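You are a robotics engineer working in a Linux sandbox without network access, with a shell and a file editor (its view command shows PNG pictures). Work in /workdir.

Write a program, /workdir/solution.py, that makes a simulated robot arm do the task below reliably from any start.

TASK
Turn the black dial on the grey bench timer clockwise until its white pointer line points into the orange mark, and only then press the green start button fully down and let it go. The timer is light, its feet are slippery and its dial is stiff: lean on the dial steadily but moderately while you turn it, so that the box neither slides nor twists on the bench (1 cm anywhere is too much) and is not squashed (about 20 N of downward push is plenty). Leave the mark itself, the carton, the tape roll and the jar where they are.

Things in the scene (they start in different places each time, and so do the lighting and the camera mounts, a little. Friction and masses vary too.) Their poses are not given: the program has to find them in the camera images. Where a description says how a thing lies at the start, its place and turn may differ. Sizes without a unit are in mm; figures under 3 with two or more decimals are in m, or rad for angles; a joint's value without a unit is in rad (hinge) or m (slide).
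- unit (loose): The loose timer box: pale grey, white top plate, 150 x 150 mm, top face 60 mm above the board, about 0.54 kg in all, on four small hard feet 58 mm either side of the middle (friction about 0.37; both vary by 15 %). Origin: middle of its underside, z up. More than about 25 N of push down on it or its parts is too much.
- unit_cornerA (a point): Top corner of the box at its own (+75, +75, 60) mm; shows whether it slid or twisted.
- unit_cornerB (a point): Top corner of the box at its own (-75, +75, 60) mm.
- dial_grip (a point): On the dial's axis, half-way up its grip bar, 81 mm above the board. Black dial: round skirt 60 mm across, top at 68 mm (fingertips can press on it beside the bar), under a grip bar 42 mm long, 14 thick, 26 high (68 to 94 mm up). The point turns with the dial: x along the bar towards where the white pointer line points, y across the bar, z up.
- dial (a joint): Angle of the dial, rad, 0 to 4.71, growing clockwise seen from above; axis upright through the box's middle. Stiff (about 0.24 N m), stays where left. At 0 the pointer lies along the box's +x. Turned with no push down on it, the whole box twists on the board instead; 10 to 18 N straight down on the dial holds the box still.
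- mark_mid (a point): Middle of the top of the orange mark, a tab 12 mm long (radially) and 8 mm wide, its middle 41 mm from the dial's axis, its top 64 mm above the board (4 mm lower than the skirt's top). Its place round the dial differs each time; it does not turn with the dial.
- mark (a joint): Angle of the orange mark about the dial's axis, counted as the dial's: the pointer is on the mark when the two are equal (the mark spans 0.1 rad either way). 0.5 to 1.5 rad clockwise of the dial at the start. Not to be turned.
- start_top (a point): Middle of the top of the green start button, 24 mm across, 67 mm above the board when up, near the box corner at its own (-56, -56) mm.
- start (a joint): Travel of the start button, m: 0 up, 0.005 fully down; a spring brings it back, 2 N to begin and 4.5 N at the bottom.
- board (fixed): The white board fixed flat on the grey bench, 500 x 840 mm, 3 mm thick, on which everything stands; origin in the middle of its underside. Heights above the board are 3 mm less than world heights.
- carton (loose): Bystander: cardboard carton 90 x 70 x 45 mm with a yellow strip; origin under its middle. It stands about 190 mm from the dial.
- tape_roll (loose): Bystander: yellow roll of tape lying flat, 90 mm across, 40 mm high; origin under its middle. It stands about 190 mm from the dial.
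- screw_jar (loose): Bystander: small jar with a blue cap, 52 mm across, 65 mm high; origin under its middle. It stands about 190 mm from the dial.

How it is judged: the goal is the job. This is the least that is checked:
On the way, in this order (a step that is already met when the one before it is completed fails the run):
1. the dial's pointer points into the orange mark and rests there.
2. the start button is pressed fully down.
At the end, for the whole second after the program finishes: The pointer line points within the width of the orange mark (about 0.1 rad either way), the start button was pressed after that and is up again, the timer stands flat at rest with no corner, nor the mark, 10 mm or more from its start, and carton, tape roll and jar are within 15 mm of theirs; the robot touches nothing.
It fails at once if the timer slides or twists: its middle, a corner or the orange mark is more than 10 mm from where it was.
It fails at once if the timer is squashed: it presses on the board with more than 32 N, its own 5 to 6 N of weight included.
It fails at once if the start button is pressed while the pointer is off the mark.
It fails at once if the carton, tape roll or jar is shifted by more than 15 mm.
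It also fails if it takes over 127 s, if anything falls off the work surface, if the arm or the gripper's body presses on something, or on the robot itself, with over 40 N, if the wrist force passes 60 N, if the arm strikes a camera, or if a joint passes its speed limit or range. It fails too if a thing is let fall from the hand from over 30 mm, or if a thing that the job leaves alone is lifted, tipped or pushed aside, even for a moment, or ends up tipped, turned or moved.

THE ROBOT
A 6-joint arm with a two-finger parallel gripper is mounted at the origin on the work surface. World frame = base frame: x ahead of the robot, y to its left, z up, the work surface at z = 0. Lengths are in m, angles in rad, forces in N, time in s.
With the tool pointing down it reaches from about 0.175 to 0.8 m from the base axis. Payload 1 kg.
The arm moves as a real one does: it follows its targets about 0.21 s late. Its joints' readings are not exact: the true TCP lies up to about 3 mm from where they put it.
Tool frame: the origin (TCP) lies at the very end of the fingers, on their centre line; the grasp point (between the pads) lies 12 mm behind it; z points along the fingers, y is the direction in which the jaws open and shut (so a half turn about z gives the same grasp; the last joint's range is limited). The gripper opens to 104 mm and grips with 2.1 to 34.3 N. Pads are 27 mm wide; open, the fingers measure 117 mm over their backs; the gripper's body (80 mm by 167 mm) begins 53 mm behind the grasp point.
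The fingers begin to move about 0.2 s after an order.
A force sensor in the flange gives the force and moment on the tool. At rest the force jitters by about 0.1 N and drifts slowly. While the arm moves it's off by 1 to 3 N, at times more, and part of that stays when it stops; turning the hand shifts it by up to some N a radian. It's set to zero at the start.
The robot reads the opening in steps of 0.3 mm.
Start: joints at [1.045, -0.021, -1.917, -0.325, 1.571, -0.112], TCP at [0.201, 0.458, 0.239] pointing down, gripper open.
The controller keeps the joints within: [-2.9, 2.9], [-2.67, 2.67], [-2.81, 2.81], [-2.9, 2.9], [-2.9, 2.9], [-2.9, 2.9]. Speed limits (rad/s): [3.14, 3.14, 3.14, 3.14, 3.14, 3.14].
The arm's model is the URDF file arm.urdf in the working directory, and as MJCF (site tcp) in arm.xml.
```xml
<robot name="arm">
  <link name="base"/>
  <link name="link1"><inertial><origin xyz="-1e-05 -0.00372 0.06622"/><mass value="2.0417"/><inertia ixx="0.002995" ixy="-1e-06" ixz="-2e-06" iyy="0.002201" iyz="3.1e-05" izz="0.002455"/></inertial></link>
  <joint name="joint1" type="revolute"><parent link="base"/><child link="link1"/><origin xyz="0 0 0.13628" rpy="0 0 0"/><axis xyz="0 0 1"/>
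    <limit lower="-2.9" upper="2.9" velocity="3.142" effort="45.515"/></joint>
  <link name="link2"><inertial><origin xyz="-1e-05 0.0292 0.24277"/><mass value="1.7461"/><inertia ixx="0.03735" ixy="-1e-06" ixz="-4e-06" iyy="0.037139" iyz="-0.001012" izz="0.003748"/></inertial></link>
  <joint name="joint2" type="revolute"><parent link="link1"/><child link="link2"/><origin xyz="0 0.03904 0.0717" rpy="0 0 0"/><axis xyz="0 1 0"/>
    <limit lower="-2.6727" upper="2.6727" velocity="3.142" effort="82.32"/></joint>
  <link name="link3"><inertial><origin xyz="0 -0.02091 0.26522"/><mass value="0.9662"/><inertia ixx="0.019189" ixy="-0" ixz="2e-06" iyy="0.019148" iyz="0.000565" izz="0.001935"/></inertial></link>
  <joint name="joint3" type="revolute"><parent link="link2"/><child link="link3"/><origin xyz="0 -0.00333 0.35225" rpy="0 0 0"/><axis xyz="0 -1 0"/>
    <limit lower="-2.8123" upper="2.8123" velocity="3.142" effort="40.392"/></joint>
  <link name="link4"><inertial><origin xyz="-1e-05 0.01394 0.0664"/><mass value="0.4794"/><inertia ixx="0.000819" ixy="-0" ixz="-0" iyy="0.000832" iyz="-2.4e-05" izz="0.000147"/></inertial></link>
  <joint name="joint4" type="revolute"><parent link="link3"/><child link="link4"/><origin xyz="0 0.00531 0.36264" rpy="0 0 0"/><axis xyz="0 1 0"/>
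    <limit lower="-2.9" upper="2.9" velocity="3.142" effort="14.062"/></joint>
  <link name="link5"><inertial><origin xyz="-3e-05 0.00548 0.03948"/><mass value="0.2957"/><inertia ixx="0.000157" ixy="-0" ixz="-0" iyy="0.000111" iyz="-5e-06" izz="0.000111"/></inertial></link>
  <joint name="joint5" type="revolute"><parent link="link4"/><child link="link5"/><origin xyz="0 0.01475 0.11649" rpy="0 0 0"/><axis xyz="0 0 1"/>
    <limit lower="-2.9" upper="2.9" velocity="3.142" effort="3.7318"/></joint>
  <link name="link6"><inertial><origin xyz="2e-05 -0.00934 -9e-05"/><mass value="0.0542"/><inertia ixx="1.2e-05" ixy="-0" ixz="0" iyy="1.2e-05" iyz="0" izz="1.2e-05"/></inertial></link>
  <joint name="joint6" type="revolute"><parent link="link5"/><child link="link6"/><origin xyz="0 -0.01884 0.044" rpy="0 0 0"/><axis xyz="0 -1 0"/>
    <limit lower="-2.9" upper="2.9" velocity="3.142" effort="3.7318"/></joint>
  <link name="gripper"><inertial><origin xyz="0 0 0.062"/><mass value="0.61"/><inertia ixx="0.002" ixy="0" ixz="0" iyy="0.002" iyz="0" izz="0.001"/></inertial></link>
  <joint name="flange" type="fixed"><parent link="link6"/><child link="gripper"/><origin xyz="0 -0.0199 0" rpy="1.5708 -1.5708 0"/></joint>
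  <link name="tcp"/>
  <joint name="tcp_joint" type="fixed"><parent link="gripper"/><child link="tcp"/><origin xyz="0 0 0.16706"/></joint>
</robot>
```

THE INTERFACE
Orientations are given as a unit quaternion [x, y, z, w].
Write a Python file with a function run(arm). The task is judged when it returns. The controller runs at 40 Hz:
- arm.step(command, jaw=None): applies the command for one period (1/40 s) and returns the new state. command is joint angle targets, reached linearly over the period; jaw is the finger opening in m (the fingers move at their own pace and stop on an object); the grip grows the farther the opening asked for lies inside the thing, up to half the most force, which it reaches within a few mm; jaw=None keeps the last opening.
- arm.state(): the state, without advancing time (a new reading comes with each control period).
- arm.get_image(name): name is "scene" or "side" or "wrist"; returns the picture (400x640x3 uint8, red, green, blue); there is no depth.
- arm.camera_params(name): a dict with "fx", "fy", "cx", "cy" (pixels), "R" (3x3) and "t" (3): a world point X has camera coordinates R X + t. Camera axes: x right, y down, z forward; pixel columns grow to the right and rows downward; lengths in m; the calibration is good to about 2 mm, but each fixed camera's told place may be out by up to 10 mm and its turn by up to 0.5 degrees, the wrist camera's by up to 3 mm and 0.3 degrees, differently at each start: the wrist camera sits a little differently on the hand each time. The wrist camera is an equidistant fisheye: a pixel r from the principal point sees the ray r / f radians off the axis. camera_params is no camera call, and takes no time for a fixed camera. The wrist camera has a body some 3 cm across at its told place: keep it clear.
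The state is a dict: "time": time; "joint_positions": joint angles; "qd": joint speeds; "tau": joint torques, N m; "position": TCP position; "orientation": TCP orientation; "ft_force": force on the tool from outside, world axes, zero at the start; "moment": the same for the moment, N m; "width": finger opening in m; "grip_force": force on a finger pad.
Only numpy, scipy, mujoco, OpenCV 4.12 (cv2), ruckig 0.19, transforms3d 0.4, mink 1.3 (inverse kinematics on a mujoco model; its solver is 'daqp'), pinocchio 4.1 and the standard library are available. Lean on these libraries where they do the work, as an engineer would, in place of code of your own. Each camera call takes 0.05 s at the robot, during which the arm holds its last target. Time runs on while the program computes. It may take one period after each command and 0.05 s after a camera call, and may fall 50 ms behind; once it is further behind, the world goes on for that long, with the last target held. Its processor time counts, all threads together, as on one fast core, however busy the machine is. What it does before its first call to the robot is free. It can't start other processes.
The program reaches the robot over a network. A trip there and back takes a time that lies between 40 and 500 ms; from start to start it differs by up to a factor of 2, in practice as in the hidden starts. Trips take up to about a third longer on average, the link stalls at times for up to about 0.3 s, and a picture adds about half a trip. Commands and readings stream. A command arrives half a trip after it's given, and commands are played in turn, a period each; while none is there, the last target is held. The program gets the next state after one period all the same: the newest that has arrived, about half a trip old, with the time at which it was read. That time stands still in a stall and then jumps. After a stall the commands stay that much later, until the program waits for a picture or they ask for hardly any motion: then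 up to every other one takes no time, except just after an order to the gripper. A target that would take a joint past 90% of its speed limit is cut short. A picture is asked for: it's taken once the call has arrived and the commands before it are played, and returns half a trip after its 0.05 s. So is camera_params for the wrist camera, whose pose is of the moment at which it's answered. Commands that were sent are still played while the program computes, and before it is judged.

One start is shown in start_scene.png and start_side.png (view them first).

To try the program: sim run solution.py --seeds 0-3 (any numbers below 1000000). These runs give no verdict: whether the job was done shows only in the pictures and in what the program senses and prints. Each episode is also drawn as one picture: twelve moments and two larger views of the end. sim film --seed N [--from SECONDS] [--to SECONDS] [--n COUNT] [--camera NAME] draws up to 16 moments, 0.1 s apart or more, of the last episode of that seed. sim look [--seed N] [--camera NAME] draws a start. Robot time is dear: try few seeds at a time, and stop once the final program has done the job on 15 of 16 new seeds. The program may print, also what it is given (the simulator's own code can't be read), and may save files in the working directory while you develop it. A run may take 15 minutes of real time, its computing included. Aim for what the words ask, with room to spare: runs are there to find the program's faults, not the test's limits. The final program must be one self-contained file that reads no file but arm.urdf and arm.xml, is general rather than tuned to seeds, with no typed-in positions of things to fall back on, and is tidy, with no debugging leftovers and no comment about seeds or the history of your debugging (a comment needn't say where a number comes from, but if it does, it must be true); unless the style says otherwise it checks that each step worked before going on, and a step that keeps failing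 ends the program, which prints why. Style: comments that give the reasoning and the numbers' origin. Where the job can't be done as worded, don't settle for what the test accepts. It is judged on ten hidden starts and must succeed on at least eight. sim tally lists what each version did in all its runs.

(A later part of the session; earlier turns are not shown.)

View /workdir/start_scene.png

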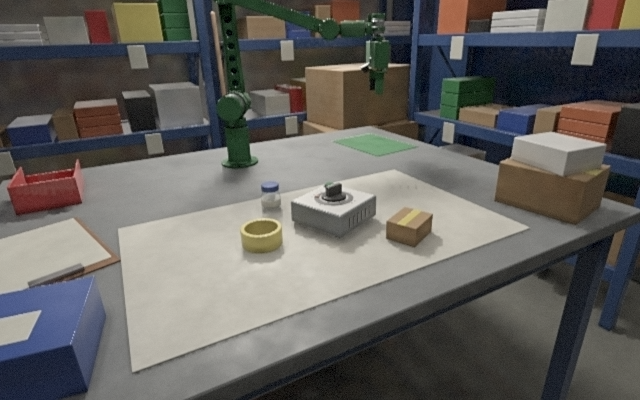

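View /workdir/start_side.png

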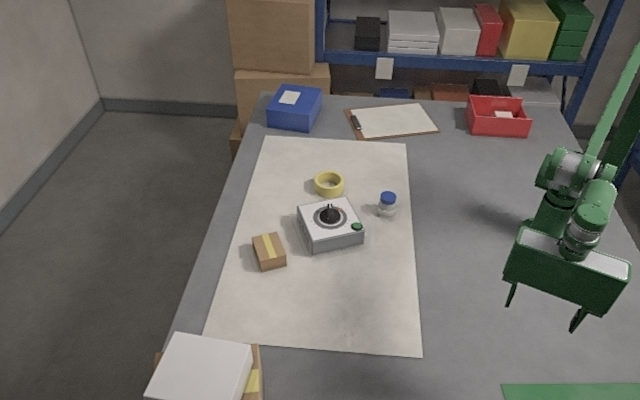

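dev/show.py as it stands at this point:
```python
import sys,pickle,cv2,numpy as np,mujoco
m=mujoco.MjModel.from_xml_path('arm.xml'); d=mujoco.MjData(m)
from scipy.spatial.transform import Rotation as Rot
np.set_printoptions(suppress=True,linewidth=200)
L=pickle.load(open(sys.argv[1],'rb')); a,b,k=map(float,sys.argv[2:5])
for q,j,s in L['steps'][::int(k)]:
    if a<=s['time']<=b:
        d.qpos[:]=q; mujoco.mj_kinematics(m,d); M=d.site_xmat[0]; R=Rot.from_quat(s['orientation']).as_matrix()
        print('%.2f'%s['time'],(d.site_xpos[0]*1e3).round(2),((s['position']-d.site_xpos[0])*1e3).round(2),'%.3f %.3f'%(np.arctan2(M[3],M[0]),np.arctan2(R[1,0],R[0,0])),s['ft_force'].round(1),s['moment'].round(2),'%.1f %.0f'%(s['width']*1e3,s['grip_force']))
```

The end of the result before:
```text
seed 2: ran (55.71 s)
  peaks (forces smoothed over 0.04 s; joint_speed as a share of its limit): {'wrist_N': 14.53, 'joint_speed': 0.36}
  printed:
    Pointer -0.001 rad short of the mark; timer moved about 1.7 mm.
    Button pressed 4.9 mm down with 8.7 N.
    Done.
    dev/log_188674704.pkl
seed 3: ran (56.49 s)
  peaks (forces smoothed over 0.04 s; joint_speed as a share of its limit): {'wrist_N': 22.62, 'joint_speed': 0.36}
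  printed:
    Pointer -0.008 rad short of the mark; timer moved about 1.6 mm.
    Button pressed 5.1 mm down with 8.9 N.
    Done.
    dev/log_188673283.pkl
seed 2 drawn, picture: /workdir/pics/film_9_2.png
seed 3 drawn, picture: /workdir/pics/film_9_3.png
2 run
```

```bash
cd /workdir; python dev/show.py dev/log_188673283.pkl 22 57 12; echo;python dev/show.py dev/log_188674704.pkl 22 42 14
```

View /workdir/pics/film_9_3.png

```text
22.10 [663.28 -87.01  73.  ] [ 0.01 -0.    0.64] 0.590 0.590 [ 0.4 -1.2  0.2] [-0.02 -0.02  0.  ] 28.1 0
22.38 [663.28 -87.01  72.64] [-0.01  0.    0.63] 0.590 0.590 [ 0.3 -1.1  0.3] [-0.03 -0.01 -0.01] 28.1 0
22.69 [663.28 -87.01  72.28] [-0.01 -0.01  0.64] 0.590 0.590 [ 0.4 -1.2  0.4] [-0.01 -0.01 -0.02] 28.1 0
22.98 [663.28 -87.01  71.92] [0.15 0.   0.95] 0.590 0.593 [ 0.5 -0.7  1. ] [-0.    0.07  0.01] 28.1 0
23.30 [663.28 -87.01  71.56] [0.29 0.01 1.22] 0.590 0.591 [-0.2 -0.9  2.4] [0.04 0.26 0.02] 28.1 1
23.60 [663.28 -87.01  71.47] [ 0.39 -0.06  1.25] 0.590 0.590 [-2.2 -0.7  4.9] [0.1  0.57 0.03] 28.1 3
23.91 [663.28 -87.01  71.47] [ 0.52 -0.05  1.23] 0.590 0.590 [-2.9 -0.2  6. ] [0.14 0.7  0.03] 28.1 3
24.20 [663.28 -87.01  71.47] [ 0.57 -0.05  1.24] 0.590 0.590 [-2.5 -0.4  5.9] [0.11 0.66 0.04] 28.1 3
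24.49 [663.28 -87.01  71.47] [1.08 0.88 1.27] 0.590 0.588 [ 0.  -1.4  5.3] [-0.    0.13 -0.01] 13.9 18
24.78 [663.28 -87.01  71.47] [1.1  0.89 1.28] 0.590 0.588 [-1.1 -0.4  6. ] [ 0.16  0.33 -0.02] 13.9 18
25.10 [663.06 -86.96  71.13] [1.32 0.85 1.65] 0.590 0.588 [-0.8 -0.5  6. ] [ 0.08  0.3  -0.01] 13.9 18
25.40 [661.94 -86.7   69.34] [2.45 0.57 3.44] 0.590 0.588 [-0.9 -0.7  5.6] [ 0.04  0.29 -0.  ] 13.9 18
25.69 [660.24 -86.31  66.67] [4.13 0.18 6.07] 0.590 0.588 [-0.4 -0.9  6.3] [ 0.04  0.26 -0.01] 13.9 18
25.98 [658.95 -86.01  64.66] [ 5.43 -0.15  8.07] 0.590 0.588 [-1.1 -0.9  8.2] [ 0.05  0.36 -0.01] 13.9 18
26.27 [658.62 -85.94  64.14] [ 5.76 -0.2   8.53] 0.590 0.588 [-1.2 -0.4 11.2] [ 0.06  0.39 -0.03] 13.9 18
26.59 [658.62 -85.94  64.14] [ 5.75 -0.2   8.51] 0.590 0.588 [-1.3 -0.3 13.1] [ 0.06  0.43 -0.01] 13.9 18
26.90 [658.62 -85.94  64.14] [ 5.76 -0.19  8.49] 0.590 0.588 [-2.2 -0.4 13.6] [ 0.09  0.5  -0.01] 13.9 18
27.20 [658.54 -85.89  64.04] [ 5.86 -0.26  8.62] 0.590 0.588 [-2.1 -0.6 13.5] [ 0.09  0.49 -0.  ] 13.9 18
27.49 [658.39 -85.82  63.86] [ 6.01 -0.3   8.81] 0.590 0.588 [-1.7 -0.3 13.8] [ 0.08  0.51 -0.01] 13.9 18
27.80 [658.25 -85.74  63.69] [ 6.13 -0.41  8.96] 0.590 0.588 [-2.1 -0.4 14.1] [ 0.1   0.55 -0.01] 13.9 18
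28.11 [658.12 -85.68  63.53] [ 6.29 -0.47  9.12] 0.581 0.588 [-2.1 -0.8 14.3] [ 0.1   0.59 -0.02] 13.9 18
28.40 [657.99 -85.63  63.41] [ 6.42 -0.5   9.25] 0.554 0.588 [-2.4 -0.8 14.6] [ 0.12  0.64 -0.02] 13.9 18
28.70 [657.88 -85.6   63.3 ] [ 6.52 -0.53  9.34] 0.504 0.582 [-2.1 -0.6 14.2] [0.11 0.58 0.22] 13.9 18
29.00 [657.76 -85.59  63.18] [ 6.64 -0.59  9.48] 0.430 0.550 [-0.8 -1.5 13.8] [0.06 0.4  0.23] 13.9 18
29.31 [657.66 -85.61  63.06] [ 6.8  -0.64  9.6 ] 0.333 0.493 [-0.8 -1.5 14.1] [0.05 0.3  0.23] 13.9 18
29.60 [657.6  -85.63  62.99] [ 6.92 -0.75  9.71] 0.218 0.415 [ 0.6 -1.8 13.3] [0.01 0.16 0.24] 13.9 18
29.89 [657.58 -85.63  62.95] [ 6.98 -0.94  9.72] 0.093 0.317 [ 1.7 -2.8 13.6] [-0.04  0.03  0.24] 13.9 18
30.20 [657.6  -85.67  62.97] [ 6.99 -1.11  9.71] -0.036 0.197 [ 1.7 -2.7 12.9] [-0.05 -0.09  0.23] 13.9 18
30.48 [657.62 -85.72  62.97] [ 6.98 -1.26  9.71] -0.160 0.081 [ 2.6 -3.4 12.3] [-0.07 -0.22  0.24] 13.9 18
30.80 [657.67 -85.77  62.99] [ 6.94 -1.45  9.66] -0.272 -0.058 [ 2.7 -2.6 13. ] [-0.04 -0.29  0.23] 13.9 18
31.10 [657.76 -85.77  63.06] [ 6.83 -1.66  9.63] -0.365 -0.180 [ 2.7 -3.4 12.5] [-0.04 -0.26  0.23] 13.9 18
31.40 [657.82 -85.77  63.08] [ 6.72 -1.85  9.55] -0.436 -0.288 [ 1.8 -2.7 13.3] [-0.02 -0.16  0.22] 13.9 19
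31.70 [657.87 -85.74  63.11] [ 6.65 -2.03  9.54] -0.482 -0.375 [ 1.2 -3.1 13.4] [-0.01 -0.1   0.23] 13.9 19
31.98 [657.91 -85.73  63.13] [ 6.55 -2.15  9.47] -0.505 -0.438 [ 1.  -2.9 14. ] [0.01 0.03 0.23] 13.9 19
32.30 [657.94 -85.68  63.15] [ 6.51 -2.29  9.45] -0.511 -0.483 [-0.5 -3.1 14.1] [0.03 0.11 0.22] 13.9 19
32.61 [657.92 -85.68  63.14] [ 6.48 -2.3   9.44] -0.512 -0.503 [-0.6 -3.7 14.1] [0.01 0.15 0.21] 13.9 19
32.90 [657.92 -85.7   63.15] [ 6.5  -2.31  9.46] -0.512 -0.508 [-0.5 -3.9 14.7] [0.02 0.15 0.22] 13.9 19
33.20 [657.95 -85.71  63.19] [ 6.48 -2.3   9.42] -0.512 -0.509 [-0.6 -3.3 14.4] [0.02 0.16 0.21] 13.9 19
33.48 [657.96 -85.71  63.22] [ 6.45 -2.3   9.38] -0.512 -0.509 [-0.4 -3.2 14.5] [0.02 0.16 0.22] 13.9 19
33.79 [657.98 -85.71  63.25] [ 6.44 -2.3   9.34] -0.512 -0.509 [-0.6 -3.6 14.5] [0.02 0.16 0.22] 13.9 19
34.08 [659.44 -86.07  65.48] [ 3.65 -6.24  7.1 ] -0.512 -0.514 [-6.  -6.6 16.8] [-0.51  1.12  0.06] 25.7 9
34.39 [662.23 -86.76  69.83] [ 0.46 -6.47  2.73] -0.512 -0.515 [-8.4 -6.  19.9] [-0.36  1.46  0.1 ] 27.8 10
34.70 [663.28 -87.01  71.47] [-0.59 -6.23  1.16] -0.512 -0.516 [-6.8 -5.6 16.2] [-0.41  1.26  0.08] 27.8 8
34.98 [663.28 -87.01  71.71] [-0.39 -6.12  1.04] -0.512 -0.516 [-5.2 -5.7 11.2] [-0.4   1.01  0.05] 27.8 6
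35.29 [663.28 -87.01  73.04] [-0.35 -6.09 -0.3 ] -0.512 -0.515 [-6.  -5.4 10.7] [-0.37  1.06  0.05] 27.8 6
35.58 [663.28 -87.01  75.26] [-0.34 -6.12 -2.49] -0.512 -0.516 [-5.6 -5.4  9.7] [-0.38  0.98  0.04] 27.8 5
35.90 [663.28 -87.01  77.34] [-0.53 -6.03 -4.43] -0.512 -0.520 [-0.6 -6.   5.1] [-0.57  0.13 -0.01] 27.8 3
36.17 [663.28 -87.01  78.37] [-1.32 -2.07 -5.43] -0.512 -0.517 [-0.  -3.7  1.1] [-0.18 -0.03 -0.01] 28.1 1
36.49 [663.28 -87.01  78.71] [-0.94  2.88 -3.32] -0.512 -0.509 [-0.4 -3.6 -0.4] [-0.05 -0.   -0.03] 28.1 0
36.77 [663.28 -87.01  87.85] [-0.06  1.82 -9.95] -0.512 -0.510 [-0.3 -3.3 -0.8] [-0.06 -0.01 -0.02] 28.1 0
37.09 [663.28 -87.01 105.62] [ -0.21  -0.4  -25.88] -0.512 -0.513 [ 0.5 -2.8 -0.9] [-0.05 -0.01 -0.03] 28.1 0
37.39 [663.28 -87.01 114.76] [ -0.19  -1.41 -23.55] -0.512 -0.514 [ 0.6 -3.1 -0.7] [-0.06  0.   -0.01] 28.1 0
37.69 [663.28 -87.01 115.  ] [ 0.   -1.32 -7.47] -0.512 -0.514 [-0.5 -3.4 -1. ] [-0.06  0.01 -0.02] 28.1 0
37.98 [663.28 -87.01 115.  ] [-0.02 -0.1  -0.85] -0.512 -0.512 [-0.4 -2.8 -0.7] [-0.06  0.   -0.01] 28.1 0
38.27 [655.08 -85.83 120.85] [ 8.18 -0.83 -6.02] -0.448 -0.511 [-0.4 -3.4 -1.1] [-0.06  0.01 -0.02] 28.1 0
38.60 [624.51 -81.44 142.65] [ 38.87  -5.26 -26.51] -0.210 -0.506 [ 0.1 -3.3 -0.9] [-0.06 -0.02 -0.02] 29.2 0
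38.88 [614.21 -79.96 150.  ] [ 35.61  -4.71 -23.67] -0.129 -0.399 [-0.5 -3.2 -0.7] [-0.05 -0.01 -0.03] 96.9 0
39.21 [614.21 -79.96 150.  ] [ 7.94 -0.57 -2.89] -0.129 -0.177 [ 0.4 -2.7 -0.1] [-0.05  0.01 -0.02] 103.7 0
39.49 [614.21 -79.96 150.  ] [1.14 1.05 0.19] -0.129 -0.131 [ 0.8 -2.3 -0.9] [-0.04 -0.   -0.03] 103.7 0
40.67 [616.23 -83.21 148.67] [-2.    3.23  1.36] -0.129 -0.129 [ 0.5 -2.8 -0.5] [-0.06 -0.03 -0.03] 103.7 0
40.97 [ 637.2  -116.98  134.89] [-22.99  36.97  15.1 ] -0.129 -0.129 [ 0.3 -2.8 -0.3] [-0.04 -0.01 -0.02] 103.7 0
41.27 [ 662.28 -157.38  118.4 ] [-42.61  68.38  28.05] -0.129 -0.129 [ 0.2 -2.4 -0.2] [-0.02  0.   -0.01] 44.5 0
41.57 [ 667.45 -165.72  115.  ] [-24.87  40.48  16.85] -0.129 -0.131 [ 0.6 -1.6  0. ] [-0.04 -0.02 -0.  ] 0.5 0
41.87 [ 667.45 -165.72  115.  ] [-5.56  4.65  3.09] -0.129 -0.134 [ 0.5 -2.8 -0.2] [-0.05 -0.02 -0.02] 0.5 0
42.16 [ 667.45 -165.72  115.  ] [-0.32  0.56  0.36] -0.129 -0.130 [ 0.1 -2.4 -0.4] [-0.03 -0.01 -0.02] 0.5 0
42.47 [ 667.45 -165.72  115.  ] [0.06 0.33 0.05] -0.129 -0.129 [ 0.  -2.4 -0.9] [-0.06 -0.01 -0.02] 0.5 0
42.77 [ 667.45 -165.72  114.65] [0.06 0.2  0.38] -0.129 -0.129 [ 0.  -2.1 -0.9] [-0.05 -0.02 -0.02] 0.5 0
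43.06 [ 667.45 -165.72  108.33] [-0.01  0.03  6.64] -0.129 -0.129 [ 0.4 -2.3 -1. ] [-0.04  0.   -0.02] 0.5 0
43.37 [ 667.45 -165.72   94.76] [ 0.37 -0.12 19.29] -0.129 -0.129 [-0.2 -2.3 -0.4] [-0.05 -0.01 -0.01] 0.5 0
43.67 [ 667.45 -165.72   81.56] [ 0.44 -0.16 24.27] -0.129 -0.129 [ 0.4 -3.3 -0.3] [-0.06 -0.01 -0.03] 0.5 0
43.96 [ 667.45 -165.72   75.97] [ 0.07 -0.04 16.09] -0.129 -0.129 [ 0.3 -2.7  0.1] [-0.06 -0.   -0.01] 0.5 0
44.26 [ 667.45 -165.72   75.76] [-0.03 -0.02  4.64] -0.129 -0.129 [ 0.4 -2.5 -0.1] [-0.05 -0.01 -0.02] 0.5 0
44.55 [ 667.45 -165.72   75.76] [0.01 0.   0.53] -0.129 -0.129 [-0.3 -2.6 -0.2] [-0.05 -0.02 -0.02] 0.5 0
44.88 [ 667.45 -165.72   75.76] [ 0.03 -0.03  0.08] -0.129 -0.129 [ 0.1 -2.4 -0.3] [-0.04 -0.01 -0.01] 0.5 0
45.17 [ 667.45 -165.72   75.76] [ 0.01 -0.    0.03] -0.129 -0.129 [-0.1 -2.4 -0.3] [-0.05 -0.   -0.03] 0.5 0
45.46 [ 667.45 -165.72   75.61] [-0.01 -0.03  0.12] -0.129 -0.129 [ 0.2 -2.6 -0.3] [-0.04 -0.01 -0.03] 0.5 0
45.74 [ 667.45 -165.72   74.66] [ 0.01 -0.03  1.13] -0.129 -0.129 [-0.2 -2.1 -0.4] [-0.05 -0.01 -0.02] 0.5 0
46.07 [ 667.45 -165.72   72.88] [-0.01 -0.    2.54] -0.129 -0.129 [ 0.  -2.5 -0.3] [-0.05 -0.01 -0.03] 0.5 0
46.37 [ 667.45 -165.72   70.81] [ 0.01 -0.02  3.46] -0.129 -0.129 [ 0.3 -2.1 -0.3] [-0.04 -0.01 -0.01] 0.5 0
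46.67 [ 667.45 -165.72   69.14] [ 0.01 -0.01  3.29] -0.129 -0.129 [ 0.4 -2.8 -0.2] [-0.06 -0.02 -0.01] 0.5 0
46.95 [ 667.45 -165.72   68.35] [ 0.4  -0.11  3.05] -0.129 -0.129 [-0.6 -2.5  1.8] [ 0.02  0.18 -0.  ] 0.5 1
47.26 [ 667.45 -165.72   68.17] [ 0.38 -0.11  1.51] -0.129 -0.129 [-0.4 -2.6  2.9] [ 0.01  0.18 -0.01] 0.5 1
47.56 [ 667.45 -165.72   67.81] [ 0.38 -0.15  1.1 ] -0.129 -0.129 [-0.1 -2.7  3.2] [-0.02  0.08 -0.01] 0.5 2
47.86 [ 667.45 -165.72   67.45] [ 0.36 -0.1   1.08] -0.129 -0.130 [ 0.3 -2.7  3.4] [-0.06 -0.03 -0.01] 0.5 2
48.17 [ 667.45 -165.72   67.09] [ 0.35 -0.12  1.05] -0.129 -0.130 [ 0.8 -2.9  3.4] [-0.06 -0.13 -0.02] 0.5 2
48.46 [ 667.45 -165.72   66.73] [ 0.31 -0.12  1.04] -0.129 -0.130 [ 1.5 -2.3  3.8] [-0.09 -0.24 -0.01] 0.5 2
48.77 [ 667.45 -165.72   66.37] [ 0.29 -0.12  1.03] -0.129 -0.130 [ 1.8 -2.8  4.1] [-0.12 -0.34 -0.03] 0.5 2
49.06 [ 667.45 -165.72   66.01] [ 0.27 -0.07  1.  ] -0.129 -0.131 [ 2.5 -2.5  4.2] [-0.14 -0.41 -0.02] 0.5 2
49.36 [ 667.45 -165.72   65.65] [ 0.26 -0.12  1.11] -0.129 -0.131 [ 2.  -2.8  5. ] [-0.12 -0.34 -0.01] 0.5 3
49.67 [ 667.45 -165.72   65.29] [ 0.29 -0.1   1.44] -0.129 -0.131 [ 0.9 -2.9  6.2] [-0.06 -0.13 -0.02] 0.5 3
49.97 [ 667.45 -165.72   65.02] [ 0.34 -0.08  1.69] -0.129 -0.131 [-0.2 -2.2  7.7] [ 0.    0.1  -0.03] 0.5 4
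50.27 [ 667.45 -165.72   65.02] [ 0.34 -0.14  1.65] -0.129 -0.131 [-1.1 -2.3  8.9] [ 0.05  0.3  -0.02] 0.5 4
50.55 [ 667.45 -165.72   65.02] [ 0.36 -0.13  1.64] -0.129 -0.130 [-1.3 -2.1  8.7] [ 0.06  0.32 -0.02] 0.5 4
50.86 [ 667.45 -165.72   65.02] [ 0.35 -0.13  1.63] -0.129 -0.130 [-1.4 -1.8  8.7] [ 0.06  0.33 -0.02] 0.5 4
51.17 [ 667.45 -165.72   65.02] [ 0.37 -0.1   1.65] -0.129 -0.130 [-1.5 -2.2  8.7] [ 0.05  0.33 -0.03] 0.5 4
51.46 [ 667.45 -165.72   65.03] [ 0.36 -0.11  1.61] -0.129 -0.130 [-1.2 -2.1  8.9] [ 0.06  0.34 -0.02] 0.5 4
51.77 [ 667.45 -165.72   65.57] [ 0.35 -0.12  1.09] -0.129 -0.130 [-1.3 -2.   8.8] [ 0.05  0.34 -0.04] 0.5 4
52.06 [ 667.45 -165.72   67.28] [ 0.36 -0.13 -0.61] -0.129 -0.130 [-1.  -1.9  9. ] [ 0.06  0.34 -0.02] 0.5 4
52.37 [ 667.45 -165.72   69.58] [ 0.33 -0.11 -2.93] -0.129 -0.130 [-0.6 -2.3  8.5] [ 0.01  0.17 -0.03] 0.5 4
52.67 [ 667.45 -165.72   71.38] [ 0.19 -0.08 -4.64] -0.129 -0.131 [ 3.5 -3.8  5.7] [-0.22 -0.64 -0.01] 0.5 3
52.97 [ 667.45 -165.72   72.01] [-0.93  0.22 -4.72] -0.129 -0.131 [ 3.2 -3.2  4.1] [-0.15 -0.47 -0.02] 0.5 2
53.27 [ 667.45 -165.72   73.46] [-1.1   0.28 -3.82] -0.129 -0.130 [ 1.8 -2.7  2.2] [-0.09 -0.27 -0.02] 0.5 1
53.57 [ 667.45 -165.72   86.28] [ -1.04   0.26 -15.71] -0.129 -0.130 [ 0.2 -2.4  1.6] [-0.02  0.06 -0.02] 0.5 1
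53.87 [ 667.45 -165.72  105.1 ] [ -1.34   0.46 -31.62] -0.129 -0.129 [ 0.2 -2.5 -1.6] [-0.04 -0.01 -0.03] 0.5 0
54.17 [ 667.45 -165.72  114.61] [ -0.15   0.04 -24.7 ] -0.129 -0.129 [ 0.8 -2.7  0.1] [-0.05 -0.03 -0.02] 0.5 0
54.46 [ 667.45 -165.72  115.  ] [ 0.1  -0.05 -8.11] -0.129 -0.129 [ 0.3 -2.7 -1.1] [-0.05 -0.02 -0.02] 0.5 0
54.77 [ 667.45 -165.72  115.  ] [-0.01  0.02 -0.84] -0.129 -0.129 [ 0.7 -2.2 -1. ] [-0.04 -0.01 -0.01] 0.5 0

22.23 [608.8  -67.58  71.47] [ 0.32 -0.02  1.18] 1.676 1.677 [-1.   1.   2.8] [0.05 0.25 0.01] 28.1 1
22.59 [608.8  -67.58  71.32] [ 0.53 -0.01  1.23] 1.676 1.676 [-2.6  1.   5.6] [0.08 0.51 0.01] 28.1 3
22.93 [608.8  -67.58  71.32] [ 0.65 -0.04  1.23] 1.676 1.677 [-2.7  0.9  6.1] [0.09 0.54 0.01] 28.1 3
23.29 [608.8  -67.58  71.32] [ 1.   -0.04  1.22] 1.676 1.673 [-0.7  0.9  7.1] [0.02 0.19 0.02] 13.9 22
23.62 [608.8  -67.58  71.32] [ 1.   -0.02  1.21] 1.676 1.673 [-1.1  1.   6.6] [-0.01  0.16  0.02] 13.9 22
23.98 [608.7  -67.56  71.19] [ 1.1  -0.05  1.36] 1.676 1.673 [-1.7  1.   6.9] [0.02 0.19 0.01] 13.9 22
24.33 [607.55 -67.35  69.6 ] [ 2.23 -0.28  2.91] 1.676 1.673 [-1.4  1.2  7. ] [0.02 0.21 0.02] 13.9 22
24.68 [605.54 -66.98  66.85] [ 4.24 -0.63  5.67] 1.676 1.673 [-1.6  1.4  6.9] [0.02 0.2  0.02] 13.9 22
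25.03 [604.19 -66.74  65.02] [ 5.61 -0.89  7.46] 1.676 1.673 [-1.6  1.  10.1] [0.02 0.25 0.02] 13.9 22
25.39 [604.02 -66.71  64.79] [ 5.79 -0.92  7.67] 1.676 1.673 [-1.4  1.3 12.9] [0.02 0.26 0.  ] 13.9 22
25.72 [604.02 -66.71  64.79] [ 5.78 -0.93  7.63] 1.676 1.673 [-2.2  1.2 14.2] [0.06 0.41 0.02] 13.9 22
26.08 [603.95 -66.7   64.72] [ 5.84 -0.91  7.72] 1.676 1.673 [-2.5  0.9 14.3] [0.07 0.43 0.02] 13.9 22
26.42 [603.73 -66.7   64.49] [ 6.05 -0.91  7.92] 1.676 1.673 [-2.4  1.4 14.4] [0.07 0.43 0.02] 13.9 22
26.79 [603.52 -66.7   64.27] [ 6.27 -0.92  8.12] 1.675 1.673 [-2.9  0.9 14.6] [0.07 0.48 0.01] 13.9 22
27.14 [603.3  -66.73  64.06] [ 6.5  -0.89  8.37] 1.662 1.673 [-2.7  1.  14.7] [0.08 0.46 0.01] 13.9 22
27.49 [603.11 -66.76  63.88] [ 6.69 -0.83  8.54] 1.623 1.672 [-1.9  0.7 14.7] [0.06 0.39 0.14] 13.9 22
27.84 [602.96 -66.82  63.74] [ 6.83 -0.79  8.69] 1.552 1.647 [-1.5  0.6 13.7] [0.03 0.24 0.26] 13.9 22
28.18 [602.83 -66.85  63.59] [ 6.98 -0.76  8.83] 1.448 1.592 [-0.4  0.4 13.9] [0.02 0.15 0.25] 13.9 22
28.53 [602.73 -66.9   63.48] [ 7.12 -0.67  8.95] 1.319 1.505 [ 0.2  0.  13.7] [0.03 0.11 0.25] 13.9 22
28.89 [602.69 -66.98  63.43] [ 7.21 -0.63  9.02] 1.173 1.396 [ 0.5  0.2 13.3] [-0.    0.05  0.26] 13.9 22
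29.24 [602.65 -67.05  63.37] [ 7.29 -0.6   9.09] 1.023 1.260 [ 0.2 -1.  14.3] [-0.02 -0.07  0.24] 13.9 22
29.58 [602.65 -67.14  63.36] [ 7.33 -0.52  9.07] 0.879 1.115 [ 1.2 -0.6 13.5] [-0.03 -0.15  0.26] 13.9 22
29.93 [602.67 -67.21  63.36] [ 7.32 -0.46  9.04] 0.755 0.967 [ 1.3 -1.8 12.6] [-0.02 -0.26  0.23] 13.9 22
30.29 [602.72 -67.31  63.38] [ 7.34 -0.41  9.04] 0.658 0.828 [ 2.3 -1.4 13. ] [-0.03 -0.36  0.24] 13.9 22
30.64 [602.82 -67.4   63.45] [ 7.26 -0.36  8.98] 0.594 0.715 [ 2.1 -2.1 13.1] [-0.02 -0.39  0.22] 13.9 22
30.99 [602.93 -67.51  63.53] [ 7.2  -0.27  8.93] 0.561 0.632 [ 2.  -2.6 13. ] [-0.   -0.39  0.22] 13.9 22
31.34 [603.05 -67.65  63.63] [ 7.09 -0.13  8.82] 0.552 0.582 [ 2.  -2.1 13.3] [-0.01 -0.35  0.23] 13.9 22
31.69 [603.17 -67.73  63.72] [ 6.95 -0.09  8.7 ] 0.552 0.561 [ 1.4 -1.6 13.5] [ 0.02 -0.29  0.23] 13.9 22
32.04 [603.28 -67.78  63.81] [ 6.85 -0.03  8.61] 0.552 0.557 [ 1.1 -1.4 13.6] [ 0.03 -0.23  0.23] 13.9 22
32.38 [603.37 -67.81  63.86] [ 6.79 -0.    8.58] 0.552 0.557 [ 0.8 -1.2 13.3] [ 0.03 -0.21  0.24] 13.9 22
32.74 [603.38 -67.81  63.87] [6.77 0.02 8.54] 0.552 0.557 [ 0.2 -1.2 13.7] [ 0.05 -0.11  0.22] 13.9 22
33.09 [604.46 -67.77  65.34] [ 5.76 -3.35  7.25] 0.552 0.546 [ 3.2 -4.5 10.9] [-0.56 -0.8  -0.06] 25.7 5
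33.44 [607.73 -67.63  69.84] [ 2.54 -4.1   2.77] 0.553 0.545 [ 3.4 -4.8 10.2] [-0.48 -0.81 -0.07] 27.8 5
33.78 [608.8  -67.58  71.32] [ 1.58 -4.19  1.37] 0.553 0.545 [ 0.3 -4.1  9.2] [-0.44 -0.35 -0.03] 27.8 4
34.13 [608.8  -67.58  71.87] [ 1.54 -4.14  0.8 ] 0.553 0.545 [ 0.8 -4.8  6.9] [-0.49 -0.33 -0.02] 27.8 3
34.47 [608.8  -67.58  73.95] [ 1.49 -4.04 -1.25] 0.553 0.545 [ 0.9 -4.4  6. ] [-0.49 -0.29 -0.02] 27.8 3
34.83 [608.8  -67.58  76.58] [ 0.65 -2.66 -3.93] 0.553 0.547 [-0.2 -3.6  4.1] [-0.31 -0.19 -0.03] 27.8 2
35.19 [608.8  -67.58  78.14] [-1.23  1.   -5.35] 0.553 0.553 [-0.8 -1.4  0.4] [-0.02 -0.04 -0.03] 28.1 0
35.53 [608.8  -67.58  78.56] [-1.29  1.74 -3.11] 0.553 0.554 [-1.3 -1.  -0.4] [ 0.   -0.   -0.03] 28.1 0
35.89 [608.8  -67.58  90.54] [ -0.19   0.55 -12.56] 0.553 0.553 [-0.4 -1.1 -0.4] [ 0.01 -0.01 -0.02] 28.1 0
36.24 [608.8  -67.58 110.27] [ -0.11   0.04 -26.4 ] 0.553 0.553 [-1.  -1.1 -0.6] [-0.   -0.02 -0.03] 28.1 0
36.59 [608.8  -67.58 115.  ] [  0.16  -0.04 -12.4 ] 0.553 0.553 [-0.6 -1.4 -0.6] [ 0.02 -0.01 -0.02] 28.1 0
36.94 [608.8  -67.58 115.  ] [ 0.05 -0.02 -1.15] 0.553 0.553 [-0.6 -1.4 -0.4] [ 0.01 -0.01 -0.03] 28.1 0
37.27 [606.18 -67.34 116.78] [ 2.55 -0.25 -1.94] 0.519 0.553 [-0.7 -0.8 -0.6] [ 0.   -0.01 -0.02] 28.1 0
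37.59 [580.82 -65.   134.06] [ 27.94  -2.6  -18.85] 0.191 0.551 [-0.5 -1.5 -0.2] [ 0.02 -0.01 -0.01] 28.4 0
37.98 [558.62 -62.95 149.18] [ 41.06  -3.86 -25.68] -0.097 0.420 [-1.3 -1.   0.3] [ 0.   -0.01 -0.04] 102.9 0
38.33 [557.42 -62.84 150.  ] [ 22.62  -2.21 -13.68] -0.112 0.174 [-1.6 -1.3  0.5] [-0.01 -0.02 -0.02] 103.7 0
38.69 [557.42 -62.84 150.  ] [ 3.34 -0.41 -0.27] -0.112 -0.080 [-2.3 -1.5 -0.2] [-0.   -0.03 -0.03] 103.7 0
39.04 [557.42 -62.84 150.  ] [ 0.24 -0.06  0.06] -0.112 -0.111 [-2.  -1.2 -0.3] [-0.   -0.02 -0.03] 103.7 0
40.17 [571.42 -65.9  146.18] [-14.     3.03   3.81] -0.112 -0.112 [-2.2 -1.6 -0.3] [-0.   -0.04 -0.02] 103.7 0
40.52 [634.2  -79.6  129.04] [-72.93  16.47  19.91] -0.112 -0.111 [-3.  -1.4 -0.2] [-0.   -0.02 -0.05] 70.4 0
40.87 [682.25 -90.1  115.91] [-83.66  19.44  23.38] -0.112 -0.111 [-2.4 -1.1  0.1] [ 0.02 -0.03 -0.04] 0.5 0
41.21 [685.6  -90.83 115.  ] [-27.     6.65   7.8 ] -0.112 -0.112 [-2.6 -1.9  0.9] [-0.01 -0.05 -0.03] 0.5 0
41.57 [685.6  -90.83 115.  ] [-2.13 -1.36  0.48] -0.112 -0.115 [-2.6 -1.9 -0.3] [ 0.   -0.04 -0.03] 0.5 0
41.92 [685.6  -90.83 115.  ] [-0.11 -0.3   0.11] -0.112 -0.113 [-3.3 -1.4 -0.2] [-0.   -0.02 -0.04] 0.5 0
```

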